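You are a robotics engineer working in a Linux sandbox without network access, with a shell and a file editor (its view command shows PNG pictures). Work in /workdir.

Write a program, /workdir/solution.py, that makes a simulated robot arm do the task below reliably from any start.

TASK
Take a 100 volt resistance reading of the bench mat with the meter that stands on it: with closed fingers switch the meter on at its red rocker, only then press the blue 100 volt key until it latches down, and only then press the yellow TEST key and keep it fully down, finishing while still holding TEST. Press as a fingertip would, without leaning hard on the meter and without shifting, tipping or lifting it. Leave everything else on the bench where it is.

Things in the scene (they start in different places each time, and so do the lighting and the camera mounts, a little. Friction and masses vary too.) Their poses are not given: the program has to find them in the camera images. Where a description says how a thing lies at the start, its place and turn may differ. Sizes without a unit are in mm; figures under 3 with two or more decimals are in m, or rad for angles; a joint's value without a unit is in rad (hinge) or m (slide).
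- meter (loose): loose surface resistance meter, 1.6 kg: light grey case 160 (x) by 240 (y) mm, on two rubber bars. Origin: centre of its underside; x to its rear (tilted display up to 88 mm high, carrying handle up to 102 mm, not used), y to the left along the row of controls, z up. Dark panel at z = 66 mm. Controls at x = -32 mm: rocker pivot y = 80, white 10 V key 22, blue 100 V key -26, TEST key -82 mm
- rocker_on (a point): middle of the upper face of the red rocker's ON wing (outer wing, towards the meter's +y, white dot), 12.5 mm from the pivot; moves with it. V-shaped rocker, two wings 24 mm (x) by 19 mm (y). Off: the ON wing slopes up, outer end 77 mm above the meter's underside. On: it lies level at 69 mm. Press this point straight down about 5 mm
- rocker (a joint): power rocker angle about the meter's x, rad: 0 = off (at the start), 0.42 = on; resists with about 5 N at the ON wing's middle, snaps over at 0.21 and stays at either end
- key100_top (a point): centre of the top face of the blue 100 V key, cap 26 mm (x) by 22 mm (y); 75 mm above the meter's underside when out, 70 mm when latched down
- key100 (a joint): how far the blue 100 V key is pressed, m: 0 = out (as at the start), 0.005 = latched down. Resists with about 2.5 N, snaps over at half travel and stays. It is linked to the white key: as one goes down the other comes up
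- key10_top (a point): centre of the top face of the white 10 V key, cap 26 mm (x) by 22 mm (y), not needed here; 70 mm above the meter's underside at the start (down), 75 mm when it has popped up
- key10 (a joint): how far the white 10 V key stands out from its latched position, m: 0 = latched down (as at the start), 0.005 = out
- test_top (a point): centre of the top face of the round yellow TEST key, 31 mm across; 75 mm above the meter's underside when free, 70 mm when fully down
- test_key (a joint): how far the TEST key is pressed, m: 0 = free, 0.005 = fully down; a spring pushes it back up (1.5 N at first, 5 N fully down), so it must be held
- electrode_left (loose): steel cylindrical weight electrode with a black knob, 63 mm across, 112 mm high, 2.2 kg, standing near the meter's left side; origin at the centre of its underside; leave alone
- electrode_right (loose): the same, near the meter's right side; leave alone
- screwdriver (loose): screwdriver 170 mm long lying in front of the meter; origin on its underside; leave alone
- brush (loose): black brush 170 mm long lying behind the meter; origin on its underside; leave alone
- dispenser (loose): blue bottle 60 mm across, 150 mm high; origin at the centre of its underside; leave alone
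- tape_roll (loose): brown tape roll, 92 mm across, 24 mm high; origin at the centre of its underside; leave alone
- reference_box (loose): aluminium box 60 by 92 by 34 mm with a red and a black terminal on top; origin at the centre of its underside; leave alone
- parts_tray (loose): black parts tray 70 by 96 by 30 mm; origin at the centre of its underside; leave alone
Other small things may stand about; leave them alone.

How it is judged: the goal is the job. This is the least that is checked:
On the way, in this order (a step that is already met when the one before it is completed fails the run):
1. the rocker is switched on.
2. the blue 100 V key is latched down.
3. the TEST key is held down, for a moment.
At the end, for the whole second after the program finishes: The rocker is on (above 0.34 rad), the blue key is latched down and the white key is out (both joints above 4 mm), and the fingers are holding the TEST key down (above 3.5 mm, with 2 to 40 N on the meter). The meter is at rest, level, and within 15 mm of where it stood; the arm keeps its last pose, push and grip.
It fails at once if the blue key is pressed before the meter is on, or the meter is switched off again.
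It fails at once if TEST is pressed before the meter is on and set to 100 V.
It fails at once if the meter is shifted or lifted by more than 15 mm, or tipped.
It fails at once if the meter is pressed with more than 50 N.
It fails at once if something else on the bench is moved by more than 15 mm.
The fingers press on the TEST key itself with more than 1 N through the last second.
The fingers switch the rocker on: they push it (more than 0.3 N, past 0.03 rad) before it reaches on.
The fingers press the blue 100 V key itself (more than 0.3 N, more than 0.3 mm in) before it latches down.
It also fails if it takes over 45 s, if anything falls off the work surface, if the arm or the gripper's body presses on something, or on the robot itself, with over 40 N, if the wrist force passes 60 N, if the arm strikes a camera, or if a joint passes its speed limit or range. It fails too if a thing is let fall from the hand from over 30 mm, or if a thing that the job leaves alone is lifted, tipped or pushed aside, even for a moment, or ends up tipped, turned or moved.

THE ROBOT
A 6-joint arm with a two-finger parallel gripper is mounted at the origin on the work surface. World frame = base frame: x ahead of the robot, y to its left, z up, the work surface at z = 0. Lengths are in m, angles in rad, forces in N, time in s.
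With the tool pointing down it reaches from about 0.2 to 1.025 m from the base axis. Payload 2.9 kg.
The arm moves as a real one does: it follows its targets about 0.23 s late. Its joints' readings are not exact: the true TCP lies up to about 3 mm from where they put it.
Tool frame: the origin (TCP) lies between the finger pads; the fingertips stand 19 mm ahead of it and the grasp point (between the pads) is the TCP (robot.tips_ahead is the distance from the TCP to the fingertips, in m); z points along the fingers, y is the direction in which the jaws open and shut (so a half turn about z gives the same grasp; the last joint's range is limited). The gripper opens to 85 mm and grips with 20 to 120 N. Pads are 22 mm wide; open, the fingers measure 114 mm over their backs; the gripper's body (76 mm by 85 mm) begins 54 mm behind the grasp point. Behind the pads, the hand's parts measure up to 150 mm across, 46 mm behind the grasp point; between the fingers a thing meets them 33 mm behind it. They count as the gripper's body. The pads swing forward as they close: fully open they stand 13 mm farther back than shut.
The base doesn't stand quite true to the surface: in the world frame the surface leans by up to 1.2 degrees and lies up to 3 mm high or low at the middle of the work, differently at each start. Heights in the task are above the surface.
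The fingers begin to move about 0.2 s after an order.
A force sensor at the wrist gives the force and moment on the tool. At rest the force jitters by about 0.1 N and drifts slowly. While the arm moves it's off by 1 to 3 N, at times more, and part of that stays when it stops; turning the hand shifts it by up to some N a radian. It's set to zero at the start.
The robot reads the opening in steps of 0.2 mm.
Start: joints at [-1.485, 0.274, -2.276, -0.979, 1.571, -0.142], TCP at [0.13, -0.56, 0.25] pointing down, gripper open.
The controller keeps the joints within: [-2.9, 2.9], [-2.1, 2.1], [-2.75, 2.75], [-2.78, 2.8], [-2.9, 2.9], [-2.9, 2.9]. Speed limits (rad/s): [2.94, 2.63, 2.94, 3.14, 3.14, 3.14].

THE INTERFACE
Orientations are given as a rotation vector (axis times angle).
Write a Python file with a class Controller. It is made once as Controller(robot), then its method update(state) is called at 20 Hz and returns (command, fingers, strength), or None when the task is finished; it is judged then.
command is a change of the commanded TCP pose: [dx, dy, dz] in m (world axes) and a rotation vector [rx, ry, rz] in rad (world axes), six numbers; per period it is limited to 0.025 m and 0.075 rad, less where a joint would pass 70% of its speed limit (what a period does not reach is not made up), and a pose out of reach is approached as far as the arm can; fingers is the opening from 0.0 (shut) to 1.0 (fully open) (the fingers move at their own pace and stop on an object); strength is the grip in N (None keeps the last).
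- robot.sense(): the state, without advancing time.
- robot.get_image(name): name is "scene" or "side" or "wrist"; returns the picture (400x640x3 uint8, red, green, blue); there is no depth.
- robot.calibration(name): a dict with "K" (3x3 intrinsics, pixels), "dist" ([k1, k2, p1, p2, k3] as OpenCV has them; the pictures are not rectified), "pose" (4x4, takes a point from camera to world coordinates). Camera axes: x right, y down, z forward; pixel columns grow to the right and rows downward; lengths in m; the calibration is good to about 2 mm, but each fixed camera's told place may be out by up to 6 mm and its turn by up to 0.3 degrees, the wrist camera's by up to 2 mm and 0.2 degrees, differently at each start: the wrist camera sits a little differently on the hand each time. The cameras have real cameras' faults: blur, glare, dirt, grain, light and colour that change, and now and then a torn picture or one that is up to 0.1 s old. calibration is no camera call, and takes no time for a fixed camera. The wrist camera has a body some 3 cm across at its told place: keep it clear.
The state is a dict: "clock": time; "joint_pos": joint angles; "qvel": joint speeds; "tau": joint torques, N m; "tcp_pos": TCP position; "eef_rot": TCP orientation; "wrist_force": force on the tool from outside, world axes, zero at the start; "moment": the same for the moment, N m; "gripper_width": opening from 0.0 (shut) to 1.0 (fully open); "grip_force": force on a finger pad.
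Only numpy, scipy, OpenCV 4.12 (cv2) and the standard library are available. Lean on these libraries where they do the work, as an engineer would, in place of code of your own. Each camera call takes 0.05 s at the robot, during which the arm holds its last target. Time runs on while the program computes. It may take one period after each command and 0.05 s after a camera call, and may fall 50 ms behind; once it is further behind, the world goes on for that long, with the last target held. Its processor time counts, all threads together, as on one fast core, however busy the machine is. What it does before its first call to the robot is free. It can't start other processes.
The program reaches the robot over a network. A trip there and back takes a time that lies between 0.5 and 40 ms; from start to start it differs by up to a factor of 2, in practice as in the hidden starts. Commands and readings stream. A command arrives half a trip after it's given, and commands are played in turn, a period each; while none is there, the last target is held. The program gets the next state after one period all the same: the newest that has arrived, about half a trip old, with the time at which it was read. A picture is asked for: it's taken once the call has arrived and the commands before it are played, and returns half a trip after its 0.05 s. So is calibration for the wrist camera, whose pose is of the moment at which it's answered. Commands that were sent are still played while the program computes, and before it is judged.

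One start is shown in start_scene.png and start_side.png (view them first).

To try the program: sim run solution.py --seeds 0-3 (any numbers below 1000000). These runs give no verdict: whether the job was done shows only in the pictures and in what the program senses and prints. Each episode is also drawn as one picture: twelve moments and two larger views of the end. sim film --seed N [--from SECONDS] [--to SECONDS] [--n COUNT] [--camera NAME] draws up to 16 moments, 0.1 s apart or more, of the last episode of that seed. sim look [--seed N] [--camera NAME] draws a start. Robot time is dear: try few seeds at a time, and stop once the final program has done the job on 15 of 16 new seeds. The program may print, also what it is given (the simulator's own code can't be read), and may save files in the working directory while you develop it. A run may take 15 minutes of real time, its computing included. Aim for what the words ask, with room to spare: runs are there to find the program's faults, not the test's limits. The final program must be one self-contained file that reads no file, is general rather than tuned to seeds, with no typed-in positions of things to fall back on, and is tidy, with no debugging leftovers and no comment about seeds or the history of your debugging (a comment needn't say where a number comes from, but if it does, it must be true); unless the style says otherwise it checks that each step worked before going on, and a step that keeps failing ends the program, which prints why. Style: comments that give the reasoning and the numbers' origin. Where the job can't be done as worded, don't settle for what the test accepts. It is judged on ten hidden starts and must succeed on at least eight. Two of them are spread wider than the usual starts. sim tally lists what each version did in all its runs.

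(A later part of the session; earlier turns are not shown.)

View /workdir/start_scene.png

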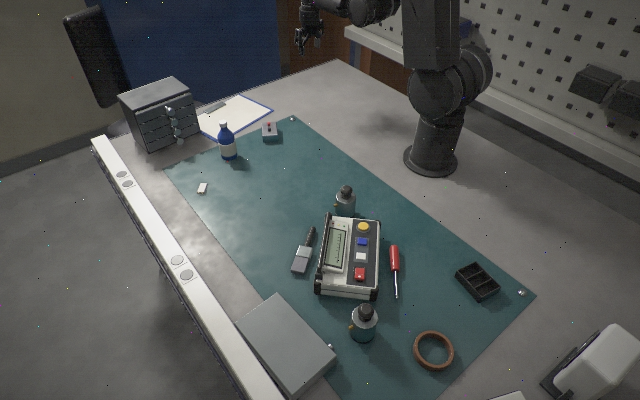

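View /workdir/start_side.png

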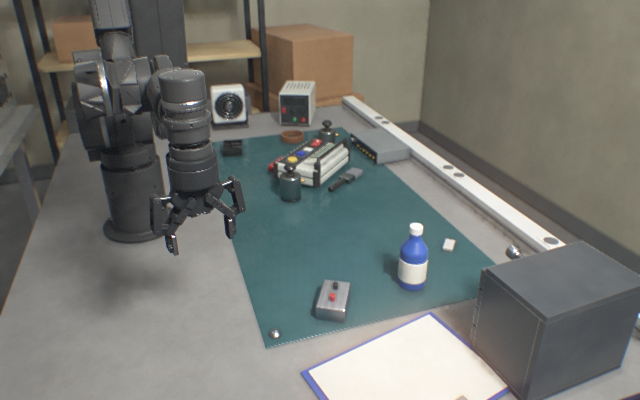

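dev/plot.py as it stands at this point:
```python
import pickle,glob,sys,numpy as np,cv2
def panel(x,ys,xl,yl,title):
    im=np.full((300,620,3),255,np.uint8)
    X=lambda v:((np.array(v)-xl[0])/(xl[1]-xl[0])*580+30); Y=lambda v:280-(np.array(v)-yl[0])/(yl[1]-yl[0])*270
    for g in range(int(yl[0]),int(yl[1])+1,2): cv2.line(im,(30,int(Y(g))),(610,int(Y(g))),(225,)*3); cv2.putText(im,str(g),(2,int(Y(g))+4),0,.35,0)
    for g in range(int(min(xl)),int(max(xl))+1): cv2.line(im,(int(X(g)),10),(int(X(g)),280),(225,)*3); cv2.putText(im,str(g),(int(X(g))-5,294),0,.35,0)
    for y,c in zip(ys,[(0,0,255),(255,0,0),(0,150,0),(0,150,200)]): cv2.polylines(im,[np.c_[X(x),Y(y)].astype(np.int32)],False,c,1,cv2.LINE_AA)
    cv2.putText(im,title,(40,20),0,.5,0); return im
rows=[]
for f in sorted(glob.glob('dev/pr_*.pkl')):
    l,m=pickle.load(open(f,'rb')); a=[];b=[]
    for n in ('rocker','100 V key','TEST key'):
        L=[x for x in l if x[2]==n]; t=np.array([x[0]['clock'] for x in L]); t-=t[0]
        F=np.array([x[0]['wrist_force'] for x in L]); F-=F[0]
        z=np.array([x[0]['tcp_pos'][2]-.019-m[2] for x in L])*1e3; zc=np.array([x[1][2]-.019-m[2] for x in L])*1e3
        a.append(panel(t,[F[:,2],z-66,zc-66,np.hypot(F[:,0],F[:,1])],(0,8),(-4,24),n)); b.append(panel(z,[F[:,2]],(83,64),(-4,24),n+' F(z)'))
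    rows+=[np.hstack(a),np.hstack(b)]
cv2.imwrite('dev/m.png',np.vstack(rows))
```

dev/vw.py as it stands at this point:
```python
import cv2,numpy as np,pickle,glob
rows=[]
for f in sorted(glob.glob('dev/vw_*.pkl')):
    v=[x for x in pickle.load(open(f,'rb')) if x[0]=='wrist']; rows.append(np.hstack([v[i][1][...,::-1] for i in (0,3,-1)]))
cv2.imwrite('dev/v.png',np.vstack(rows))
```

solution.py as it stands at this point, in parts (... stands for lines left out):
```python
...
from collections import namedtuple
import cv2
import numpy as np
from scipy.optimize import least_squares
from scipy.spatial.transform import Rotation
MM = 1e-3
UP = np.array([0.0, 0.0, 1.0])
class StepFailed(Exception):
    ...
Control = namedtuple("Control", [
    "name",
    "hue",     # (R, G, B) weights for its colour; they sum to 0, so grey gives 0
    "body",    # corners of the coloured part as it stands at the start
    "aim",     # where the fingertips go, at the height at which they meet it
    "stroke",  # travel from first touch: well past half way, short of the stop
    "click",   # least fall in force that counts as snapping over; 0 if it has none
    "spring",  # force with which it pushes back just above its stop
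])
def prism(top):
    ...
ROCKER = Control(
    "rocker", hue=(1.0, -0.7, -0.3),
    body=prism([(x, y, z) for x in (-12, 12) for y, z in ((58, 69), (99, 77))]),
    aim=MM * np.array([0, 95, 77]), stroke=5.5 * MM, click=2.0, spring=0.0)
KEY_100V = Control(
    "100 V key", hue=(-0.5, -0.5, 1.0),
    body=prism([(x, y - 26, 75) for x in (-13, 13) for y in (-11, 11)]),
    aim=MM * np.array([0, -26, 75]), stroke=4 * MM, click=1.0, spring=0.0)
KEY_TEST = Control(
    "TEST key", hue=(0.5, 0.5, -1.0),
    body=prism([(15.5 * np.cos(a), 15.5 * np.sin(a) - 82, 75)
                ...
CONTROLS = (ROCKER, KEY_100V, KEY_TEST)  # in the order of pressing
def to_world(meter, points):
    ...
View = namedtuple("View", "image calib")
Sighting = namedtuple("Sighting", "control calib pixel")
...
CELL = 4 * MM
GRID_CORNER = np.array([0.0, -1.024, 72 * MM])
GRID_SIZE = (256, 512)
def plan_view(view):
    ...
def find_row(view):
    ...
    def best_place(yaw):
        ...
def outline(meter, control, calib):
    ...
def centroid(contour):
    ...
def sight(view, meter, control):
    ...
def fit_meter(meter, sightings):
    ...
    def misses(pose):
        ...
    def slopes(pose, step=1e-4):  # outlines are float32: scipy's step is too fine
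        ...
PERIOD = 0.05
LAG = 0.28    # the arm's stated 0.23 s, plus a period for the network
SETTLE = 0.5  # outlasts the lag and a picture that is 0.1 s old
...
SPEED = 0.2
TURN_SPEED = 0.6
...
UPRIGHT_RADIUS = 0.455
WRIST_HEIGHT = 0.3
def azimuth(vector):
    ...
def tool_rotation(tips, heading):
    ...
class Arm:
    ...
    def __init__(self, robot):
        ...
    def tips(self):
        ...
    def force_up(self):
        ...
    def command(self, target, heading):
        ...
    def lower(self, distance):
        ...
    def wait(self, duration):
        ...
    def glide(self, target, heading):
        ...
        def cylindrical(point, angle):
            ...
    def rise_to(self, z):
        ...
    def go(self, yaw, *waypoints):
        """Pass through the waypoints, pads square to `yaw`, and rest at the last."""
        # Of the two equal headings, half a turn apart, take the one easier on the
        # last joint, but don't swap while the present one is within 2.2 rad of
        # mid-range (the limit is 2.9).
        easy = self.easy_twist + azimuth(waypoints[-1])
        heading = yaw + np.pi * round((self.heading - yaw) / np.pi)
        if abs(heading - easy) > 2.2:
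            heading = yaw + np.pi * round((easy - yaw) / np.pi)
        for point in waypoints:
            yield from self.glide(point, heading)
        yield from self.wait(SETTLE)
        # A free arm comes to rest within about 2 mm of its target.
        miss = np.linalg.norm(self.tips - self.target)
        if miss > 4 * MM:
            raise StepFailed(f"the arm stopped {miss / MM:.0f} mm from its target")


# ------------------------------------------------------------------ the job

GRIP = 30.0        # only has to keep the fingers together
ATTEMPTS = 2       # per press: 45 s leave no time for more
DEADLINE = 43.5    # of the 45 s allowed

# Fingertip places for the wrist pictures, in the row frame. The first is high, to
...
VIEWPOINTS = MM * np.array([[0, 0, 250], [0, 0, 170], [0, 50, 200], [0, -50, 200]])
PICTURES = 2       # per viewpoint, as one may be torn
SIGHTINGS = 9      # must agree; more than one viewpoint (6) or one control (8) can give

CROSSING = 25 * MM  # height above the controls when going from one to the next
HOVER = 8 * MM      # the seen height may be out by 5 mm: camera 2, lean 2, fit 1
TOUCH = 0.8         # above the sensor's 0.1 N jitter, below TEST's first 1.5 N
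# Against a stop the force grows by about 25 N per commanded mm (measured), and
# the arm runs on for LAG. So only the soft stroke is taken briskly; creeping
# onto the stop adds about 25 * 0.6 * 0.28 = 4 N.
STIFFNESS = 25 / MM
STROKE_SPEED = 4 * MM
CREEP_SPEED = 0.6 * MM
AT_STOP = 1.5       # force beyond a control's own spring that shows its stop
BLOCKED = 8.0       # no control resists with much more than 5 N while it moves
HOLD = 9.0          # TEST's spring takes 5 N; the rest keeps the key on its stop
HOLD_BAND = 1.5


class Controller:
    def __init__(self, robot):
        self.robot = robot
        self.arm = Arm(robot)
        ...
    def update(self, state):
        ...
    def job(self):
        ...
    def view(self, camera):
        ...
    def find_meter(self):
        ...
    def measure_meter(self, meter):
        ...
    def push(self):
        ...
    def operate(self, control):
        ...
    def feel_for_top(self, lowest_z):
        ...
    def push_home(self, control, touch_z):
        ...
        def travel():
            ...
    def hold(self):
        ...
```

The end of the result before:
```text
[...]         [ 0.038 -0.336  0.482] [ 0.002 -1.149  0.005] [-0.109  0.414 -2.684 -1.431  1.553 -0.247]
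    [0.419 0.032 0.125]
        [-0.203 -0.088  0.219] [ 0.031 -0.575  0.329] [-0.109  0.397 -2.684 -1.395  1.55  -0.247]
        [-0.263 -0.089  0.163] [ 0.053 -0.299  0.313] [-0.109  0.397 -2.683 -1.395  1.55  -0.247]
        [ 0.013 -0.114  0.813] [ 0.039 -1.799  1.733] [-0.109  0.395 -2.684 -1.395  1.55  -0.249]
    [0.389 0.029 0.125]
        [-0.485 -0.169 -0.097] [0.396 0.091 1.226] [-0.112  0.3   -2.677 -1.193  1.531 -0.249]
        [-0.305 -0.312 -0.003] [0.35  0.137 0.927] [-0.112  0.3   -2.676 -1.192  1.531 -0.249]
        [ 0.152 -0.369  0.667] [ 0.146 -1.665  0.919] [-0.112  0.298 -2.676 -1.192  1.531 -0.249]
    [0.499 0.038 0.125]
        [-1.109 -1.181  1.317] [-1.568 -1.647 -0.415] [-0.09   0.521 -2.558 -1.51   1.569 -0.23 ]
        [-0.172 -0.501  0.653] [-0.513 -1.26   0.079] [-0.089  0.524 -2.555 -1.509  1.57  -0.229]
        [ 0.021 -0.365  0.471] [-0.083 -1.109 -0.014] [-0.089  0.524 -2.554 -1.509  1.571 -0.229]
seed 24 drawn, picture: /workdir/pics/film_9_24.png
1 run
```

```bash
cd /workdir; python3 - <<'E'
s=open('solution.py').read()
a=s.index("        # Of the two equal headings"); b=s.index("# ------------------------------------------------------------------ the job")
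s=s[:a]+'''        # Of the two equal headings, half a turn apart, take the nearer, unless it
        # twists the last joint (limit 2.9) too far. A long move leaves 0.5 rad in
        # hand, so that the short ones along the row need no half turn.
        long_move = np.linalg.norm(waypoints[-1] - self.target) > 0.3
        easy = self.easy_twist + azimuth(waypoints[-1])
        heading = yaw + np.pi * round((self.heading - yaw) / np.pi)
        if abs(heading - easy) > (2.0 if long_move else 2.5):
            heading = yaw + np.pi * round((easy - yaw) / np.pi)
        for point in waypoints:
            yield from self.glide(point, heading)
        yield from self.settle()

    def settle(self):
        """Wait for the arm to arrive; near the base that takes up to a second."""
        yield from self.wait(SETTLE)
        for command in self.wait(1.0):
            if np.linalg.norm(self.tips - self.target) < 1.5 * MM:
                return
            yield command
        # A free arm rests within about 1 mm of its target; 3 mm still hits a key.
        miss = np.linalg.norm(self.tips - self.target)
        if miss > 3 * MM:
            raise StepFailed(f"the arm stopped {miss / MM:.0f} mm from its target")


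'''+s[b:]
s=s.replace("about 25 * 0.6 * 0.28 = 4 N","at most 25 * 0.8 * 0.28, under 6 N").replace("CREEP_SPEED = 0.6","CREEP_SPEED = 0.8")
s=s.replace("BLOCKED = 8.0 ","BLOCKED = 9.0 ").replace("HOLD_BAND = 1.5","HOLD_BAND = 2.0     # its low end is still 2 N above the spring")
open('solution.py','w').write(s)
E
rm dev/pr_* dev/vw_*; cat solution.py dev/wrap.py > dev/t.py; sim run dev/t.py --seeds 24,34,9; python3 dev/plot.py; python3 dev/vw.py
```

View /workdir/dev/m.png

View /workdir/dev/v.png

```text
seed 24: ran (36.12 s, 0.39 s of it while the program computed)
  peaks (forces smoothed over 0.04 s; joint_speed as a share of its limit): {'wrist_N': 13.6, 'joint_speed': 0.47}
  printed:
       height err mm 3.7
    rocker: down 7.5 mm to its stop, with a click of 4.2 N.
       height err mm 2.5
    100 V key: down 5.0 mm to its stop, with a click of 2.6 N.
       height err mm 1.7
    TEST key: down 5.3 mm to its stop.
    Done: holding TEST fully down with 9.1 N.
       after 1 s 9.162270564153982
       meter [0.426 0.04  0.003 0.178] change [-0.394 -0.468 -2.504  1.54 ]
       q [-1.485 -0.084 -2.701 -1.812  1.553 -0.452] [ 0.133  0.73  -2.256 -0.766  1.571 -0.045]
seed 34: ran (38.28 s, 0.37 s of it while the program computed)
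  peaks (forces smoothed over 0.04 s; joint_speed as a share of its limit): {'wrist_N': 13.41, 'joint_speed': 0.47}
  printed:
       height err mm -0.5
    rocker: down 7.6 mm to its stop, with a click of 3.7 N.
       height err mm 0.5
    100 V key: down 5.1 mm to its stop, with a click of 2.7 N.
       height err mm 0.9
    TEST key: down 5.1 mm to its stop.
    Done: holding TEST fully down with 9.9 N.
       after 1 s 10.029523740673241
       meter [0.473 0.174 0.003 4.404] change [ 0.171 -0.002 -0.657 -2.546]
       q [-1.485 -0.019 -2.694 -1.814  1.564 -1.152] [ 0.285  0.744 -2.256 -0.916  1.573 -0.142]
seed 9: ran (37.31 s, 0.39 s of it while the program computed)
  peaks (forces smoothed over 0.04 s; joint_speed as a share of its limit): {'wrist_N': 9.39, 'joint_speed': 0.22}
  printed:
       height err mm 0.6
    rocker: down 7.5 mm to its stop, with a click of 4.4 N.
       height err mm -0.2
    100 V key: down 5.1 mm to its stop, with a click of 2.6 N.
       height err mm -0.7
    TEST key: down 5.2 mm to its stop.
    Done: holding TEST fully down with 9.3 N.
       after 1 s 9.26952152542911
       meter [ 0.663 -0.181  0.003  2.876] change [ 0.262 -0.046 -0.54  -1.415]
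       q [-1.485  0.231 -2.276 -1.242  1.571 -0.257] [-0.266  0.787 -1.942 -0.791  1.571 -0.001]
seed 9 drawn, picture: /workdir/pics/film_12_9.png
seed 24 drawn, picture: /workdir/pics/film_12_24.png
seed 34 drawn, picture: /workdir/pics/film_12_34.png
3 run
```

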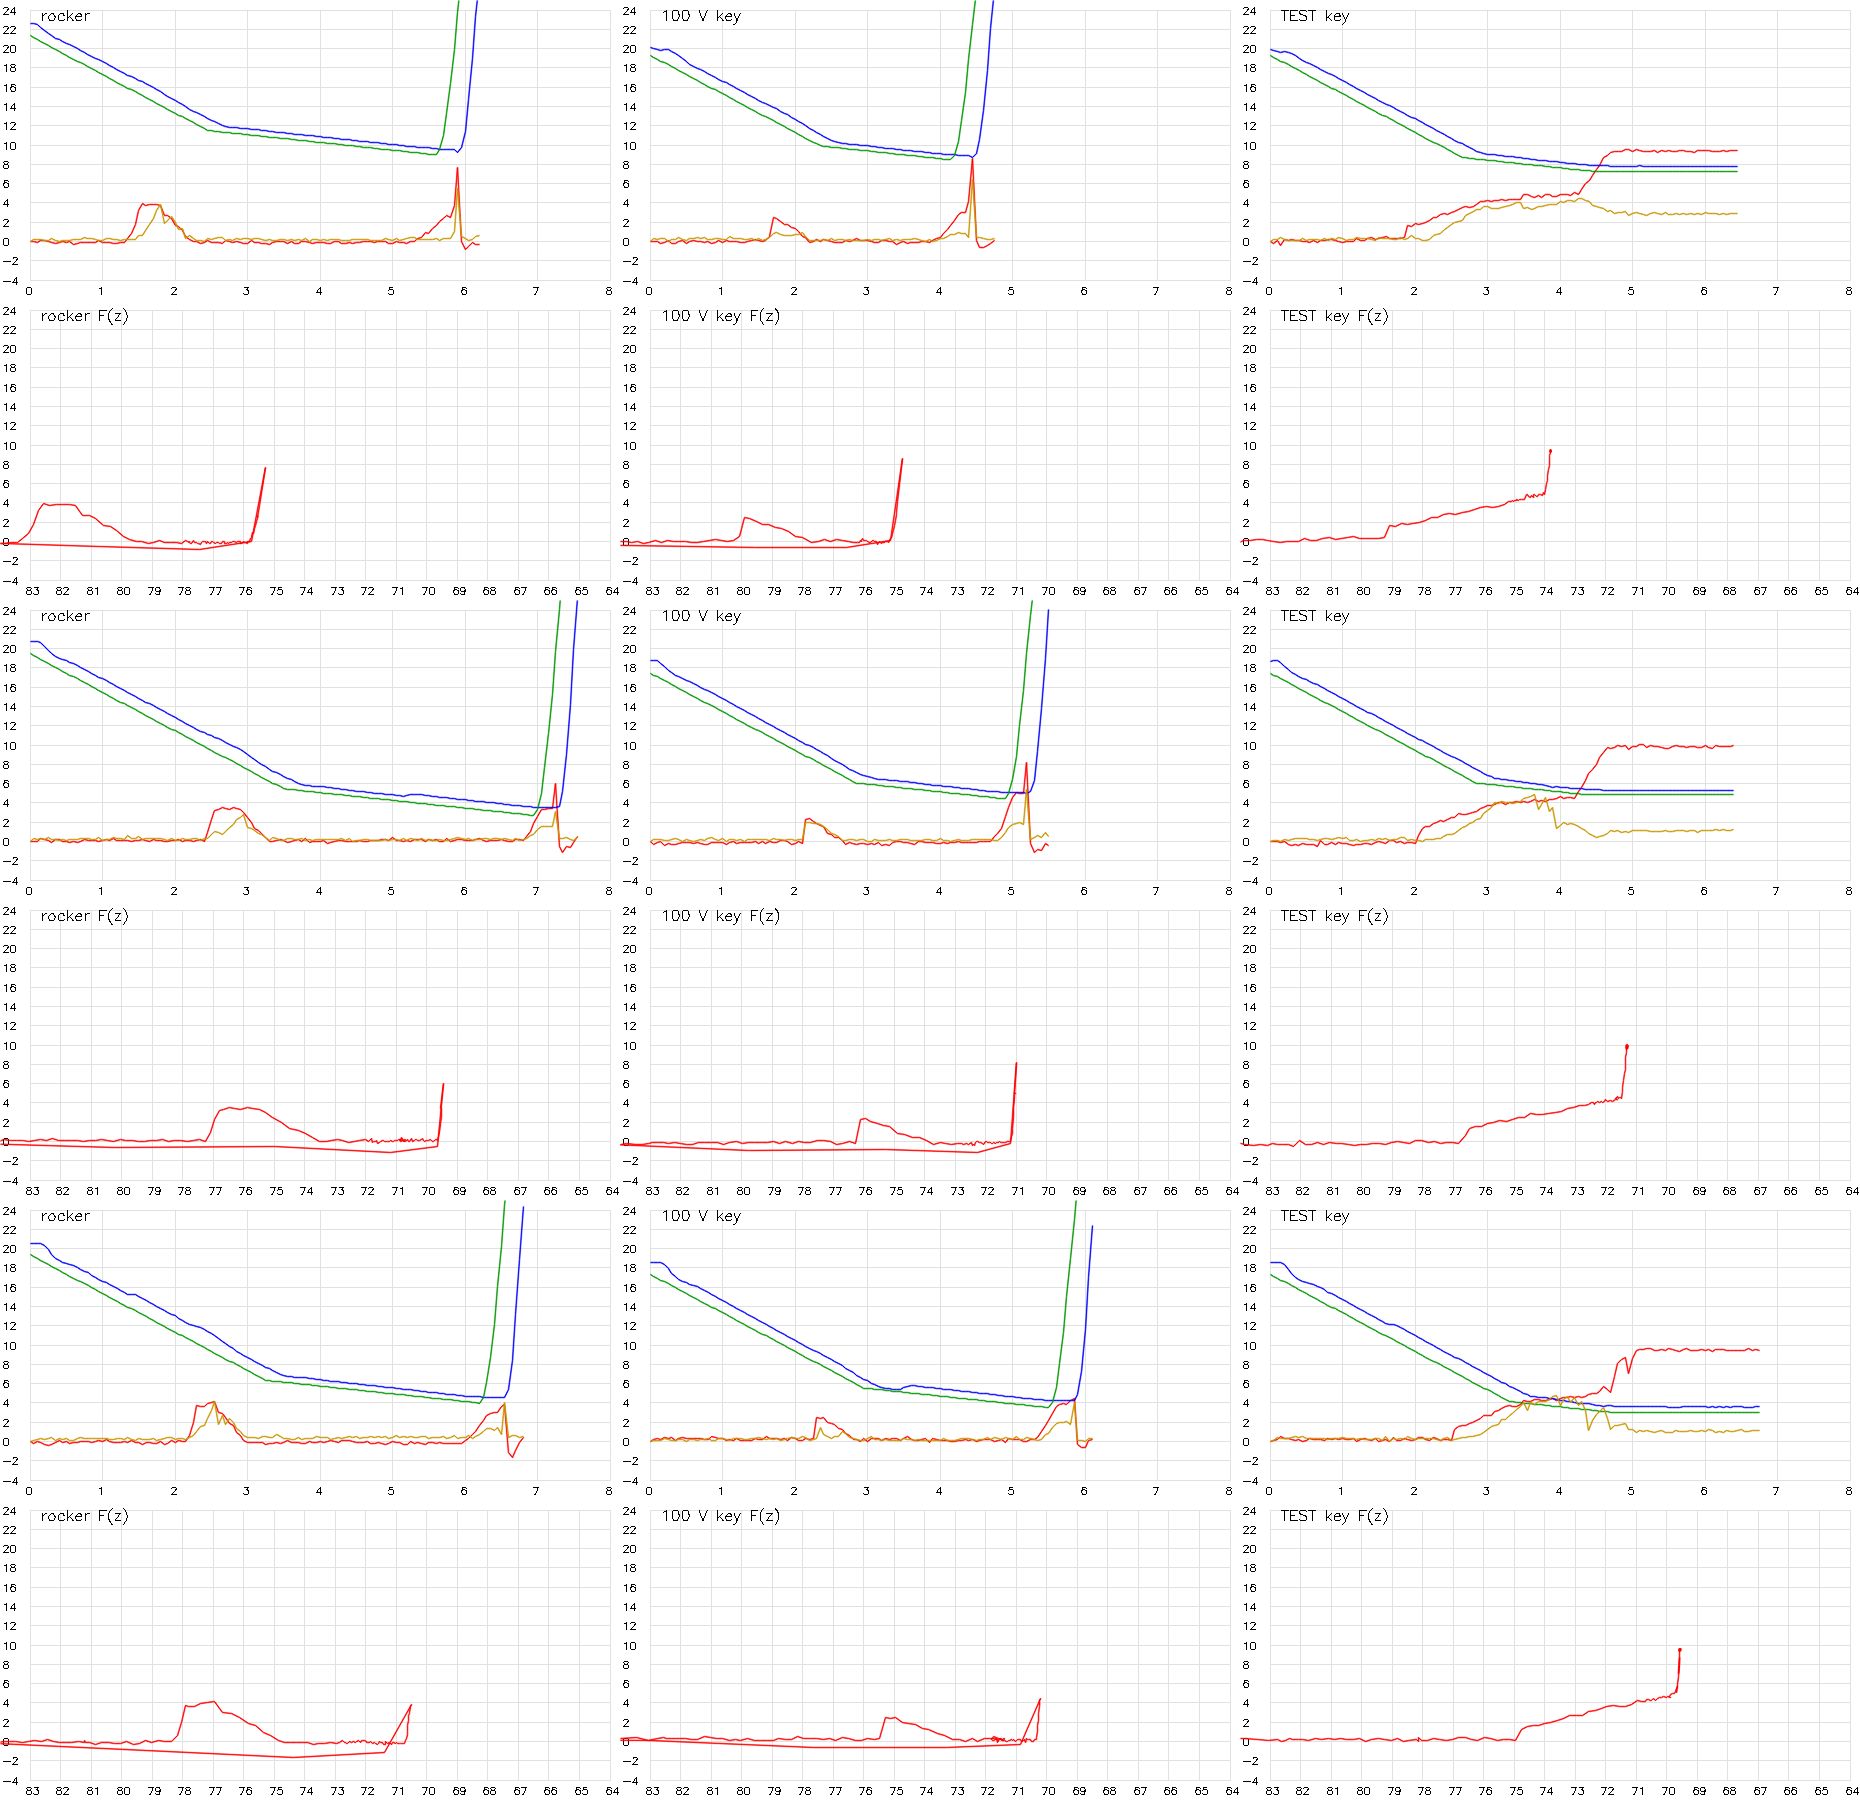

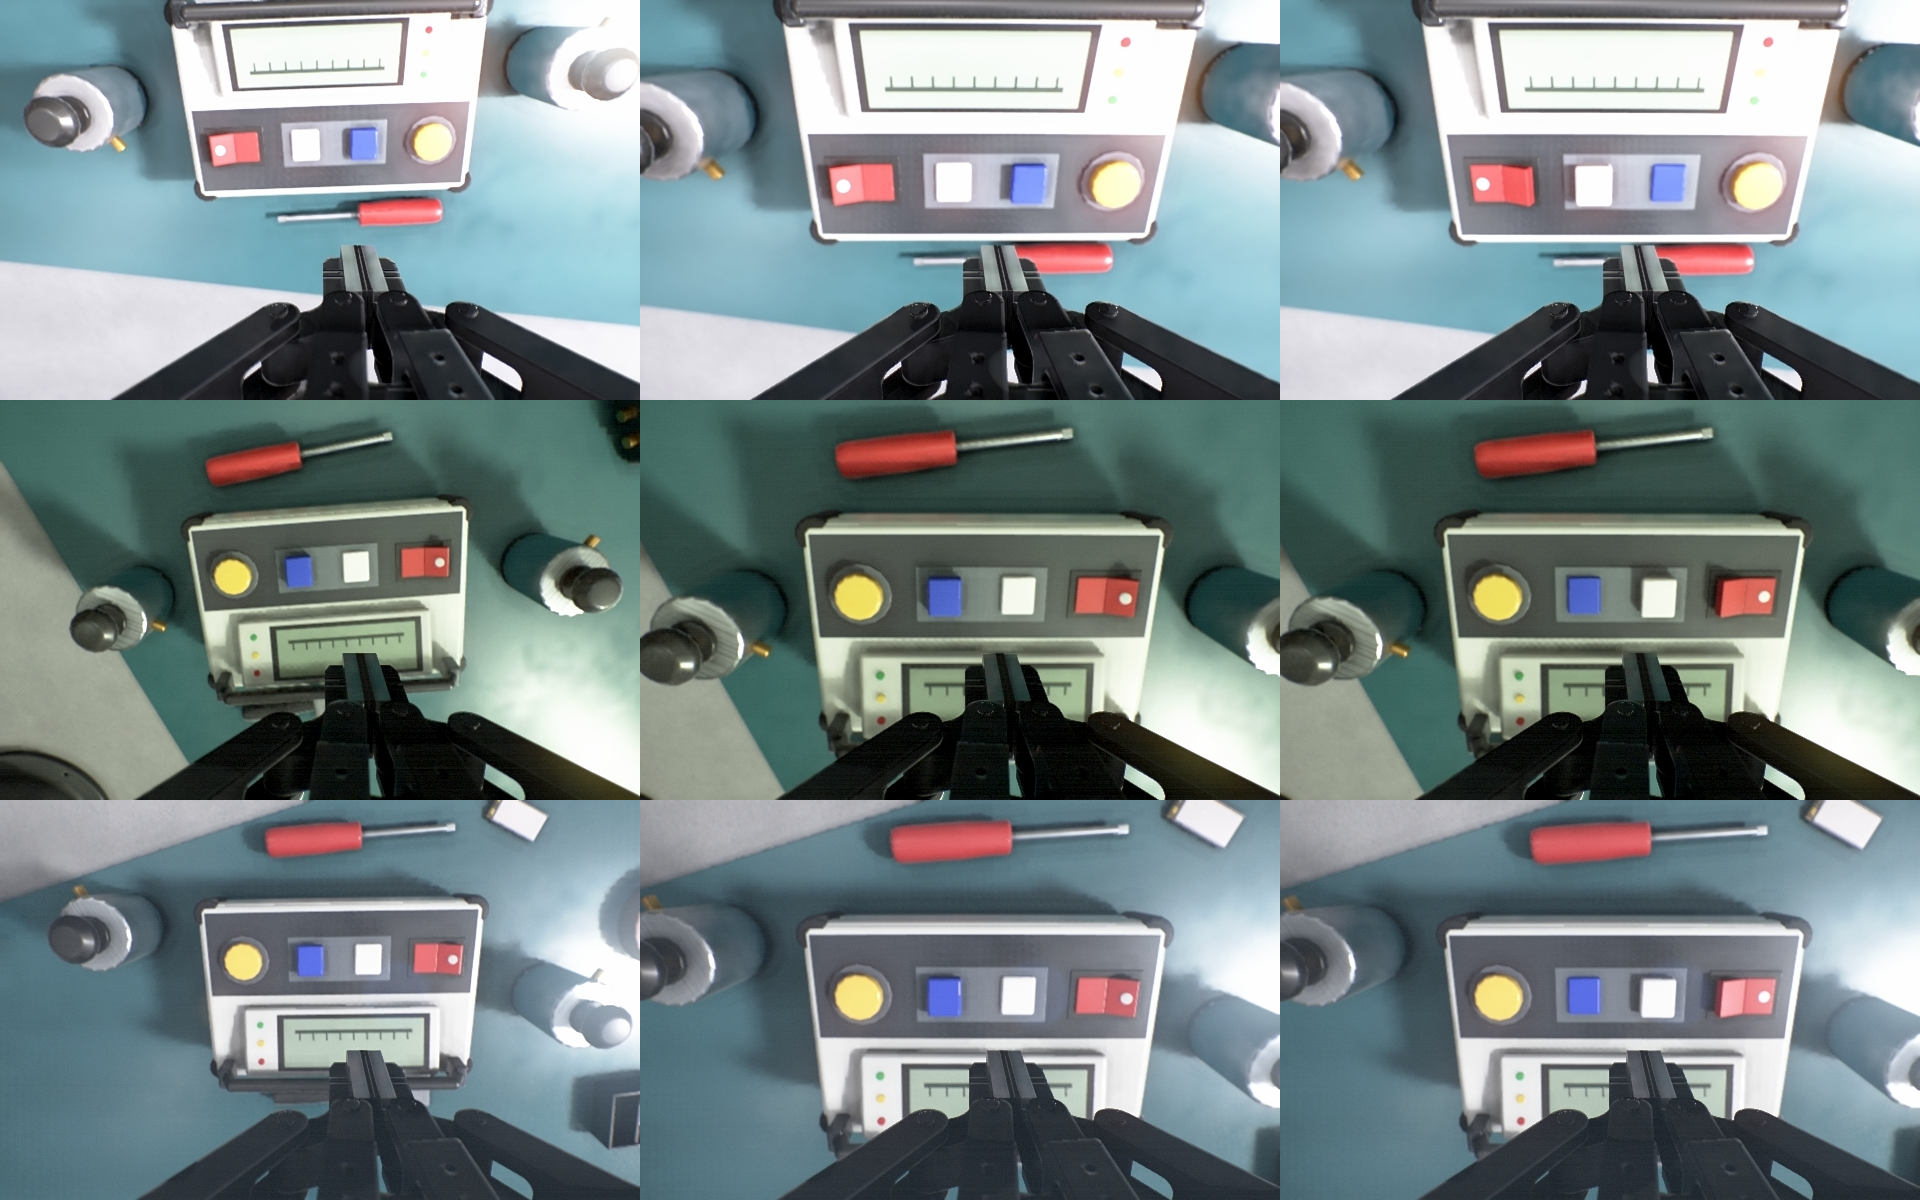

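```bash
cd /workdir; sed -i 's/about 25 N per commanded/about 20 N per commanded/; s/at most 25 \* 0.8 \* 0.28, under 6 N/about 20 * 0.8 * 0.28 = 4.5 N/; s/^STIFFNESS = 25/STIFFNESS = 20/' solution.py
cat > dev/w3.py <<'E'

_C=Controller
class Controller(_C):
    def operate(s,c):
        if c is KEY_100V: s.meter=np.r_[to_world(s.meter,[-.028,0,0]),s.meter[3]]
        yield from super().operate(c)
E
cat solution.py dev/w3.py > dev/t.py; sim run dev/t.py --seeds 1; sed -n '/the job$/,/^class Controller/p' solution.py
```

```text
seed 1: ran (43.31 s, 0.39 s of it while the program computed)
  peaks (forces smoothed over 0.04 s; joint_speed as a share of its limit): {'wrist_N': 11.76, 'joint_speed': 0.3}
  printed:
    rocker: down 7.5 mm to its stop, with a click of 4.4 N.
    100 V key: nothing was felt where it should be.
    100 V key: down 5.0 mm to its stop, with a click of 2.4 N.
    TEST key: down 5.1 mm to its stop.
    Done: holding TEST fully down with 9.9 N.
seed 1 drawn, picture: /workdir/pics/film_13_1.png
1 run
# ------------------------------------------------------------------ the job

GRIP = 30.0        # only has to keep the fingers together
ATTEMPTS = 2       # per press: 45 s leave no time for more
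DEADLINE = 43.5    # of the 45 s allowed

# Fingertip places for the wrist pictures, in the row frame. The first is high, to
# take in a poor first guess and to pass over the 150 mm bottle on the way. The
# last two are used only if need be: from aside, glare and dirt fall elsewhere.
VIEWPOINTS = MM * np.array([[0, 0, 250], [0, 0, 170], [0, 50, 200], [0, -50, 200]])
PICTURES = 2       # per viewpoint, as one may be torn
SIGHTINGS = 9      # must agree; more than one viewpoint (6) or one control (8) can give

CROSSING = 25 * MM  # height above the controls when going from one to the next
HOVER = 8 * MM      # the seen height may be out by 5 mm: camera 2, lean 2, fit 1
TOUCH = 0.8         # above the sensor's 0.1 N jitter, below TEST's first 1.5 N
# Against a stop the force grows by about 20 N per commanded mm (measured), and
# the arm runs on for LAG. So only the soft stroke is taken briskly; creeping
# onto the stop adds about 20 * 0.8 * 0.28 = 4.5 N.
STIFFNESS = 20 / MM
STROKE_SPEED = 4 * MM
CREEP_SPEED = 0.8 * MM
AT_STOP = 1.5       # force beyond a control's own spring that shows its stop
BLOCKED = 9.0       # no control resists with much more than 5 N while it moves
HOLD = 9.0          # TEST's spring takes 5 N; the rest keeps the key on its stop
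HOLD_BAND = 2.0     # its low end is still 2 N above the spring


class Controller:
```

```bash
cd /workdir; sim run solution.py --seeds 1000-1003; sim run solution.py --seeds 1004-1007
```

```text
seed 1000: ran (32.17 s, 0.28 s of it while the program computed)
  peaks (forces smoothed over 0.04 s; joint_speed as a share of its limit): {'wrist_N': 10.46, 'joint_speed': 0.28}
  printed:
    rocker: down 7.6 mm to its stop, with a click of 4.7 N.
    100 V key: down 5.1 mm to its stop, with a click of 2.7 N.
    TEST key: down 5.2 mm to its stop.
    Done: holding TEST fully down with 10.3 N.
seed 1001: ran (31.15 s, 0.28 s of it while the program computed)
  peaks (forces smoothed over 0.04 s; joint_speed as a share of its limit): {'wrist_N': 10.77, 'joint_speed': 0.28}
  printed:
    rocker: down 7.3 mm to its stop, with a click of 4.6 N.
    100 V key: down 5.0 mm to its stop, with a click of 2.1 N.
    TEST key: down 5.1 mm to its stop.
    Done: holding TEST fully down with 8.8 N.
seed 1002: ran (32.35 s, 0.28 s of it while the program computed)
  peaks (forces smoothed over 0.04 s; joint_speed as a share of its limit): {'wrist_N': 9.76, 'joint_speed': 0.32}
  printed:
    rocker: down 7.0 mm to its stop, with a click of 4.6 N.
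    100 V key: down 5.0 mm to its stop, with a click of 2.2 N.
    TEST key: down 5.1 mm to its stop.
    Done: holding TEST fully down with 9.7 N.
seed 1003: ran (31.55 s, 0.28 s of it while the program computed)
  peaks (forces smoothed over 0.04 s; joint_speed as a share of its limit): {'wrist_N': 10.03, 'joint_speed': 0.19}
  printed:
    rocker: down 7.6 mm to its stop, with a click of 4.4 N.
    100 V key: down 5.1 mm to its stop, with a click of 2.4 N.
    TEST key: down 5.2 mm to its stop.
    Done: holding TEST fully down with 7.4 N.
seed 1000 drawn, picture: /workdir/pics/film_17_1000.png
seed 1001 drawn, picture: /workdir/pics/film_17_1001.png
seed 1002 drawn, picture: /workdir/pics/film_17_1002.png
seed 1003 drawn, picture: /workdir/pics/film_17_1003.png
4 run
seed 1004: ran (31.94 s, 0.28 s of it while the program computed)
  peaks (forces smoothed over 0.04 s; joint_speed as a share of its limit): {'wrist_N': 12.51, 'joint_speed': 0.26}
  printed:
    rocker: down 7.3 mm to its stop, with a click of 4.6 N.
    100 V key: down 5.0 mm to its stop, with a click of 2.6 N.
    TEST key: down 5.2 mm to its stop.
    Done: holding TEST fully down with 10.0 N.
seed 1005: ran (31.77 s, 0.29 s of it while the program computed)
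  peaks (forces smoothed over 0.04 s; joint_speed as a share of its limit): {'wrist_N': 8.97, 'joint_speed': 0.34}
  printed:
    rocker: down 7.1 mm to its stop, with a click of 4.6 N.
    100 V key: down 5.1 mm to its stop, with a click of 2.5 N.
    TEST key: down 5.2 mm to its stop.
    Done: holding TEST fully down with 9.0 N.
seed 1006: ran (31.07 s, 0.29 s of it while the program computed)
  peaks (forces smoothed over 0.04 s; joint_speed as a share of its limit): {'wrist_N': 8.98, 'joint_speed': 0.26}
  printed:
    rocker: down 7.6 mm to its stop, with a click of 4.2 N.
    100 V key: down 5.0 mm to its stop, with a click of 2.6 N.
    TEST key: down 5.3 mm to its stop.
    Done: holding TEST fully down with 8.7 N.
seed 1007: ran (32.98 s, 0.3 s of it while the program computed)
  peaks (forces smoothed over 0.04 s; joint_speed as a share of its limit): {'wrist_N': 12.56, 'joint_speed': 0.23}
  printed:
    rocker: down 7.7 mm to its stop, with a click of 4.1 N.
    100 V key: down 5.1 mm to its stop, with a click of 2.4 N.
    TEST key: down 5.2 mm to its stop.
    Done: holding TEST fully down with 10.0 N.
seed 1004 drawn, picture: /workdir/pics/film_21_1004.png
seed 1005 drawn, picture: /workdir/pics/film_21_1005.png
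seed 1006 drawn, picture: /workdir/pics/film_21_1006.png
seed 1007 drawn, picture: /workdir/pics/film_21_1007.png
4 run
```

View /workdir/pics/film_21_1007.png

```bash
cd /workdir; sim run solution.py --seeds 1008-1011; sim run solution.py --seeds 1012-1015; sim tally
```

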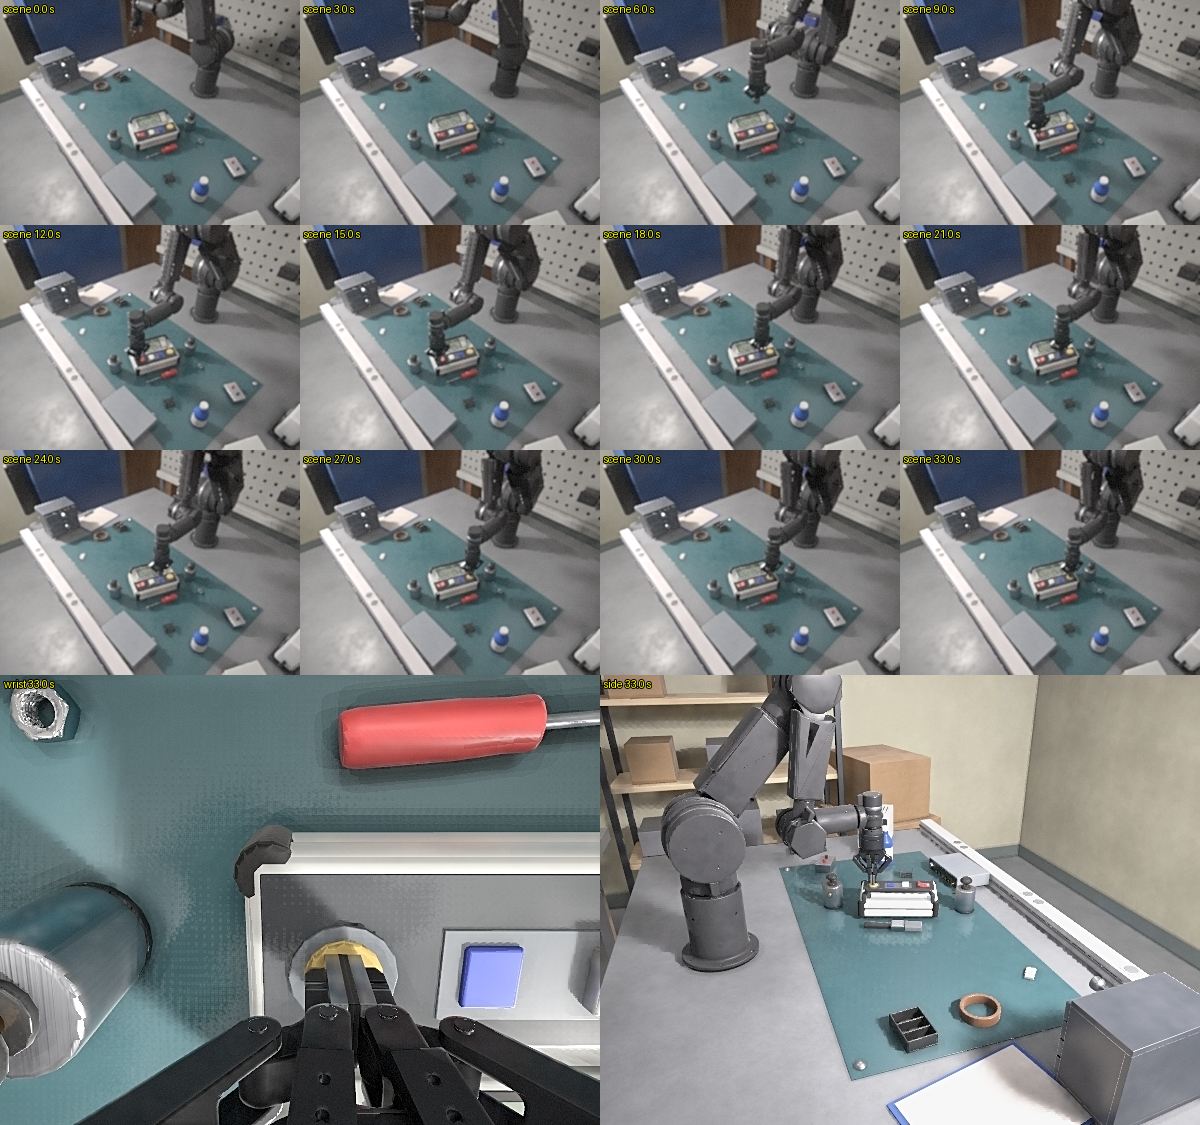

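```text
seed 1008: ran (32.84 s, 0.16 s of it while the program computed)
  peaks (forces smoothed over 0.04 s; joint_speed as a share of its limit): {'wrist_N': 8.7, 'joint_speed': 0.2}
  printed:
    rocker: down 7.5 mm to its stop, with a click of 4.4 N.
    100 V key: down 5.1 mm to its stop, with a click of 2.3 N.
    TEST key: down 5.2 mm to its stop.
    Done: holding TEST fully down with 8.4 N.
seed 1009: ran (30.46 s, 0.22 s of it while the program computed)
  peaks (forces smoothed over 0.04 s; joint_speed as a share of its limit): {'wrist_N': 9.42, 'joint_speed': 0.23}
  printed:
    rocker: down 7.5 mm to its stop, with a click of 4.2 N.
    100 V key: down 5.1 mm to its stop, with a click of 2.5 N.
    TEST key: down 5.0 mm to its stop.
    Done: holding TEST fully down with 9.2 N.
seed 1010: ran (30.61 s, 0.29 s of it while the program computed)
  peaks (forces smoothed over 0.04 s; joint_speed as a share of its limit): {'wrist_N': 9.64, 'joint_speed': 0.27}
  printed:
    rocker: down 7.5 mm to its stop, with a click of 4.4 N.
    100 V key: down 5.1 mm to its stop, with a click of 2.6 N.
    TEST key: down 5.1 mm to its stop.
    Done: holding TEST fully down with 9.7 N.
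seed 1011: ran (31.0 s, 0.11 s of it while the program computed)
  peaks (forces smoothed over 0.04 s; joint_speed as a share of its limit): {'wrist_N': 12.04, 'joint_speed': 0.21}
  printed:
    rocker: down 7.5 mm to its stop, with a click of 4.0 N.
    100 V key: down 5.1 mm to its stop, with a click of 2.5 N.
    TEST key: down 5.0 mm to its stop.
    Done: holding TEST fully down with 9.8 N.
seed 1008 drawn, picture: /workdir/pics/film_25_1008.png
seed 1009 drawn, picture: /workdir/pics/film_25_1009.png
seed 1010 drawn, picture: /workdir/pics/film_25_1010.png
seed 1011 drawn, picture: /workdir/pics/film_25_1011.png
4 run
seed 1012: ran (32.82 s, 0.31 s of it while the program computed)
  peaks (forces smoothed over 0.04 s; joint_speed as a share of its limit): {'wrist_N': 10.42, 'joint_speed': 0.21}
  printed:
    rocker: down 7.5 mm to its stop, with a click of 4.4 N.
    100 V key: down 5.1 mm to its stop, with a click of 2.5 N.
    TEST key: down 5.1 mm to its stop.
    Done: holding TEST fully down with 9.9 N.
seed 1013: ran (31.86 s, 0.28 s of it while the program computed)
  peaks (forces smoothed over 0.04 s; joint_speed as a share of its limit): {'wrist_N': 8.4, 'joint_speed': 0.16}
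  printed:
    rocker: down 7.5 mm to its stop, with a click of 4.1 N.
    100 V key: down 5.1 mm to its stop, with a click of 2.5 N.
    TEST key: down 5.1 mm to its stop.
    Done: holding TEST fully down with 8.4 N.
seed 1014: ran (32.25 s, 0.31 s of it while the program computed)
  peaks (forces smoothed over 0.04 s; joint_speed as a share of its limit): {'wrist_N': 8.45, 'joint_speed': 0.32}
  printed:
    rocker: down 7.6 mm to its stop, with a click of 4.6 N.
    100 V key: down 5.1 mm to its stop, with a click of 2.5 N.
    TEST key: down 5.1 mm to its stop.
    Done: holding TEST fully down with 8.3 N.
seed 1015: ran (33.22 s, 0.31 s of it while the program computed)
  peaks (forces smoothed over 0.04 s; joint_speed as a share of its limit): {'wrist_N': 9.1, 'joint_speed': 0.16}
  printed:
    rocker: down 7.5 mm to its stop, with a click of 4.2 N.
    100 V key: down 5.1 mm to its stop, with a click of 2.9 N.
    TEST key: down 5.2 mm to its stop.
    Done: holding TEST fully down with 9.1 N.
seed 1012 drawn, picture: /workdir/pics/film_29_1012.png
seed 1013 drawn, picture: /workdir/pics/film_29_1013.png
seed 1014 drawn, picture: /workdir/pics/film_29_1014.png
seed 1015 drawn, picture: /workdir/pics/film_29_1015.png
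4 run
version 1, dev/probe.py: 1 runs, on seeds 0; peak wrist force 0 N, highest fall 0 mm, largest shift of a thing to be left alone 0 mm
version 2, dev/explore.py: 3 runs, on seeds 2-3,5; peak wrist force 1 N, highest fall 0 mm, largest shift of a thing to be left alone 0 mm
version 3, dev/t.py: 2 runs, on seeds 2-3; peak wrist force 36 N, highest fall 0 mm, largest shift of a thing to be left alone 0 mm
version 4, dev/t.py: 2 runs, on seeds 24,38; peak wrist force 10 N, highest fall 0 mm, largest shift of a thing to be left alone 0 mm
version 5, dev/t.py: 1 runs, on seeds 24; peak wrist force 2 N, highest fall 0 mm, largest shift of a thing to be left alone 0 mm
version 6, dev/t.py: 3 runs, on seeds 9,24,34; peak wrist force 14 N, highest fall 0 mm, largest shift of a thing to be left alone 0 mm
version 7, dev/t.py: 1 runs, on seeds 1; peak wrist force 12 N, highest fall 0 mm, largest shift of a thing to be left alone 0 mm
version 8, solution.py as it stands: 16 runs, on seeds 1000-1015; peak wrist force 13 N, highest fall 0 mm, largest shift of a thing to be left alone 0 mm
```

```bash
cd /workdir; python3 -c "
import cv2,numpy as np,glob
im=[cv2.resize(cv2.imread(glob.glob(f'pics/film_*_{i}.png')[0])[675:,:600],(480,360)) for i in range(1000,1016)]
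cv2.imwrite('dev/m.png',np.vstack([np.hstack(im[i:i+4]) for i in (0,4,8,12)]))"; grep -nE "seed|pickle|open\(|imwrite" solution.py; wc -l solution.py
```

View /workdir/dev/m.png

```text
483 solution.py
```

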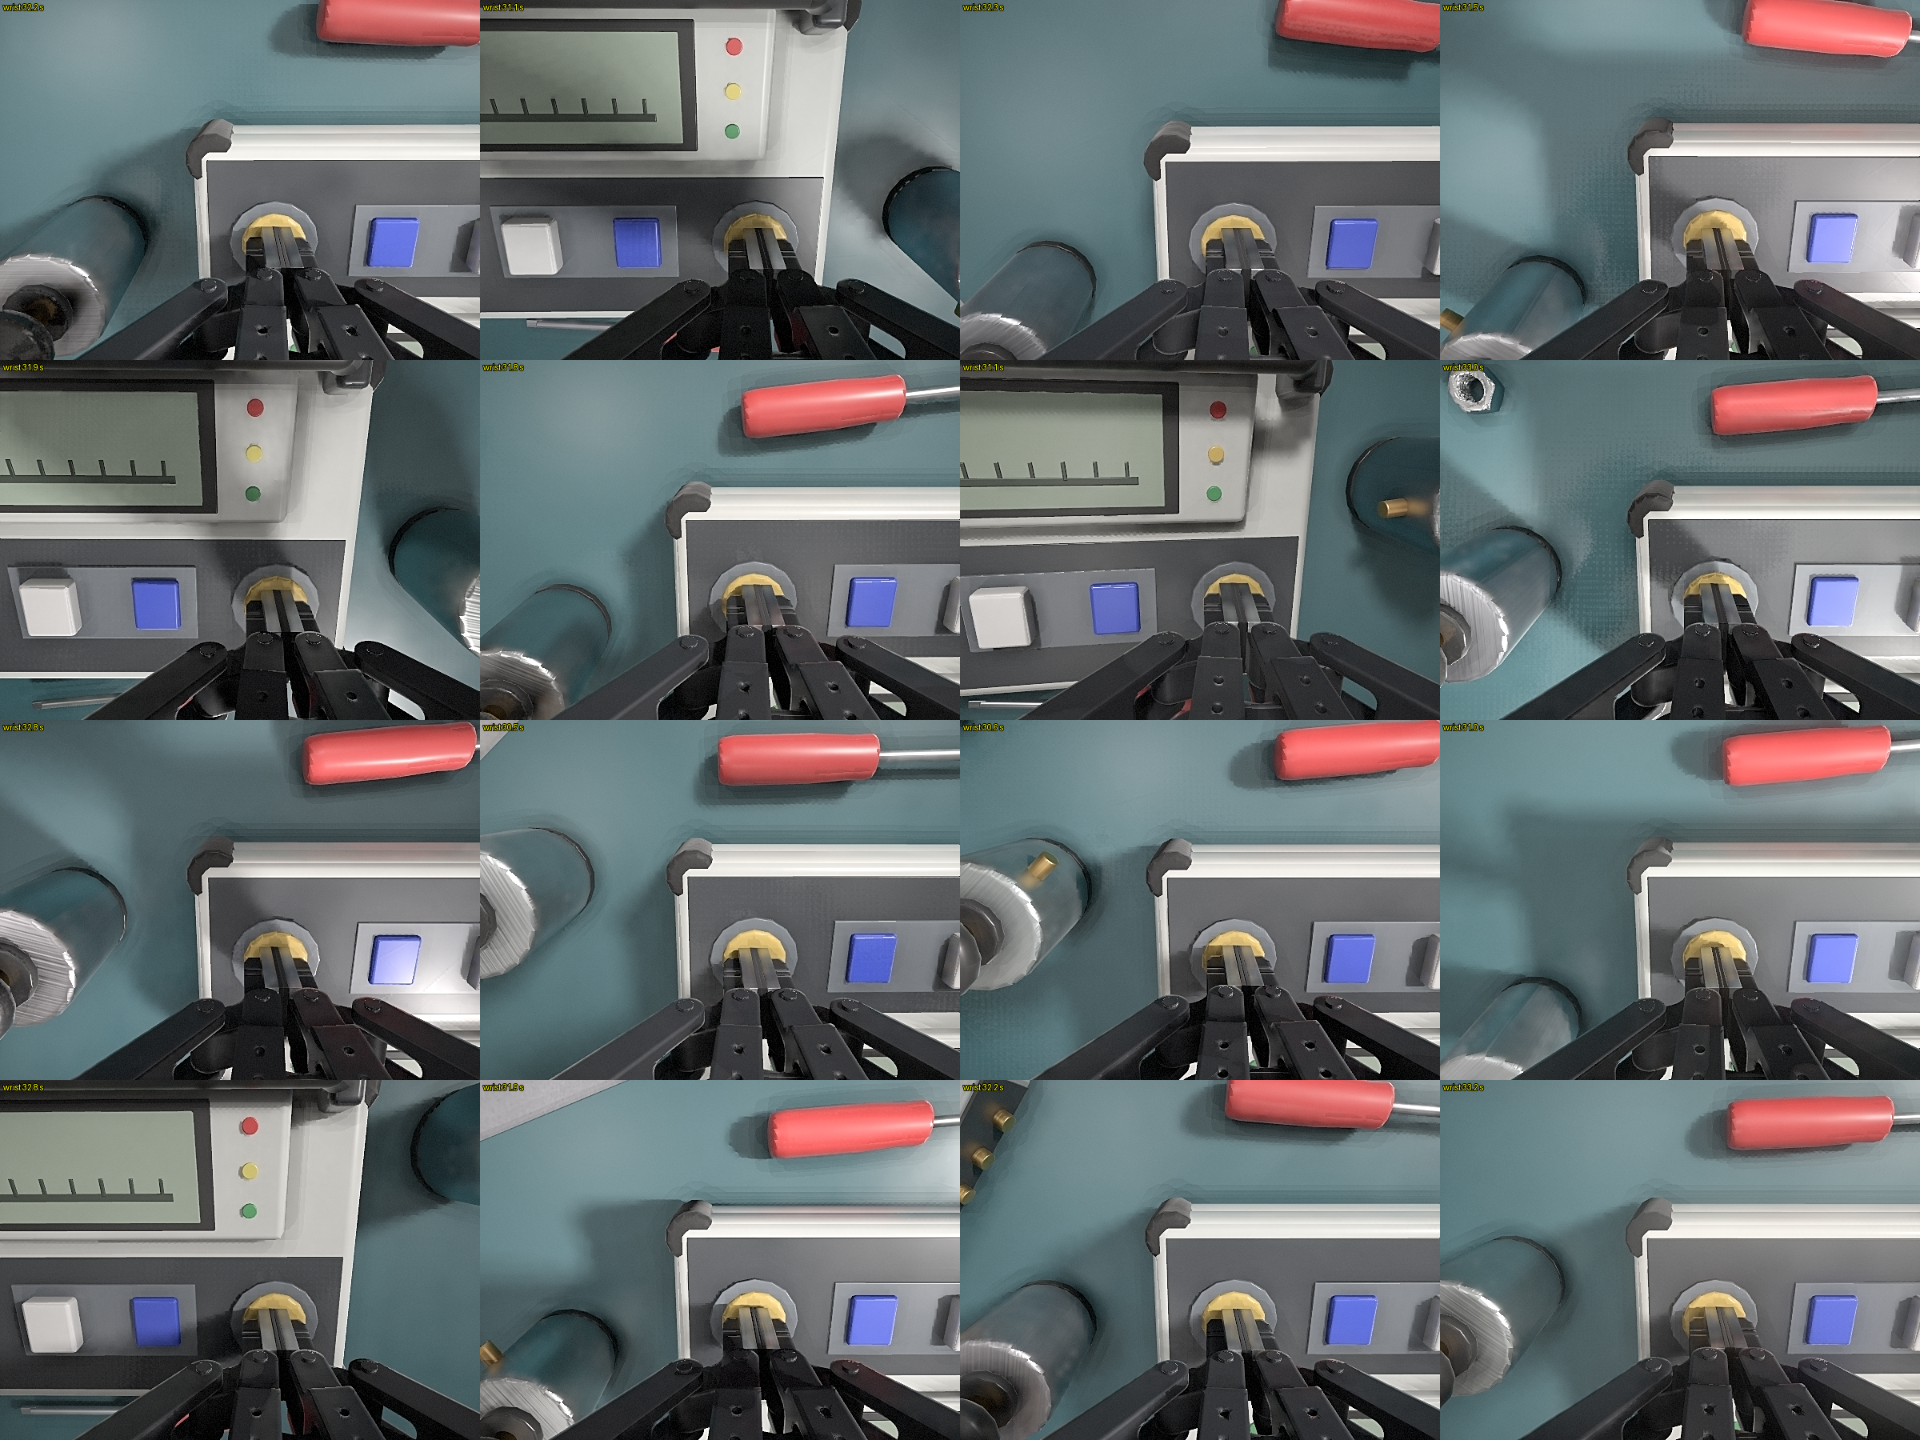

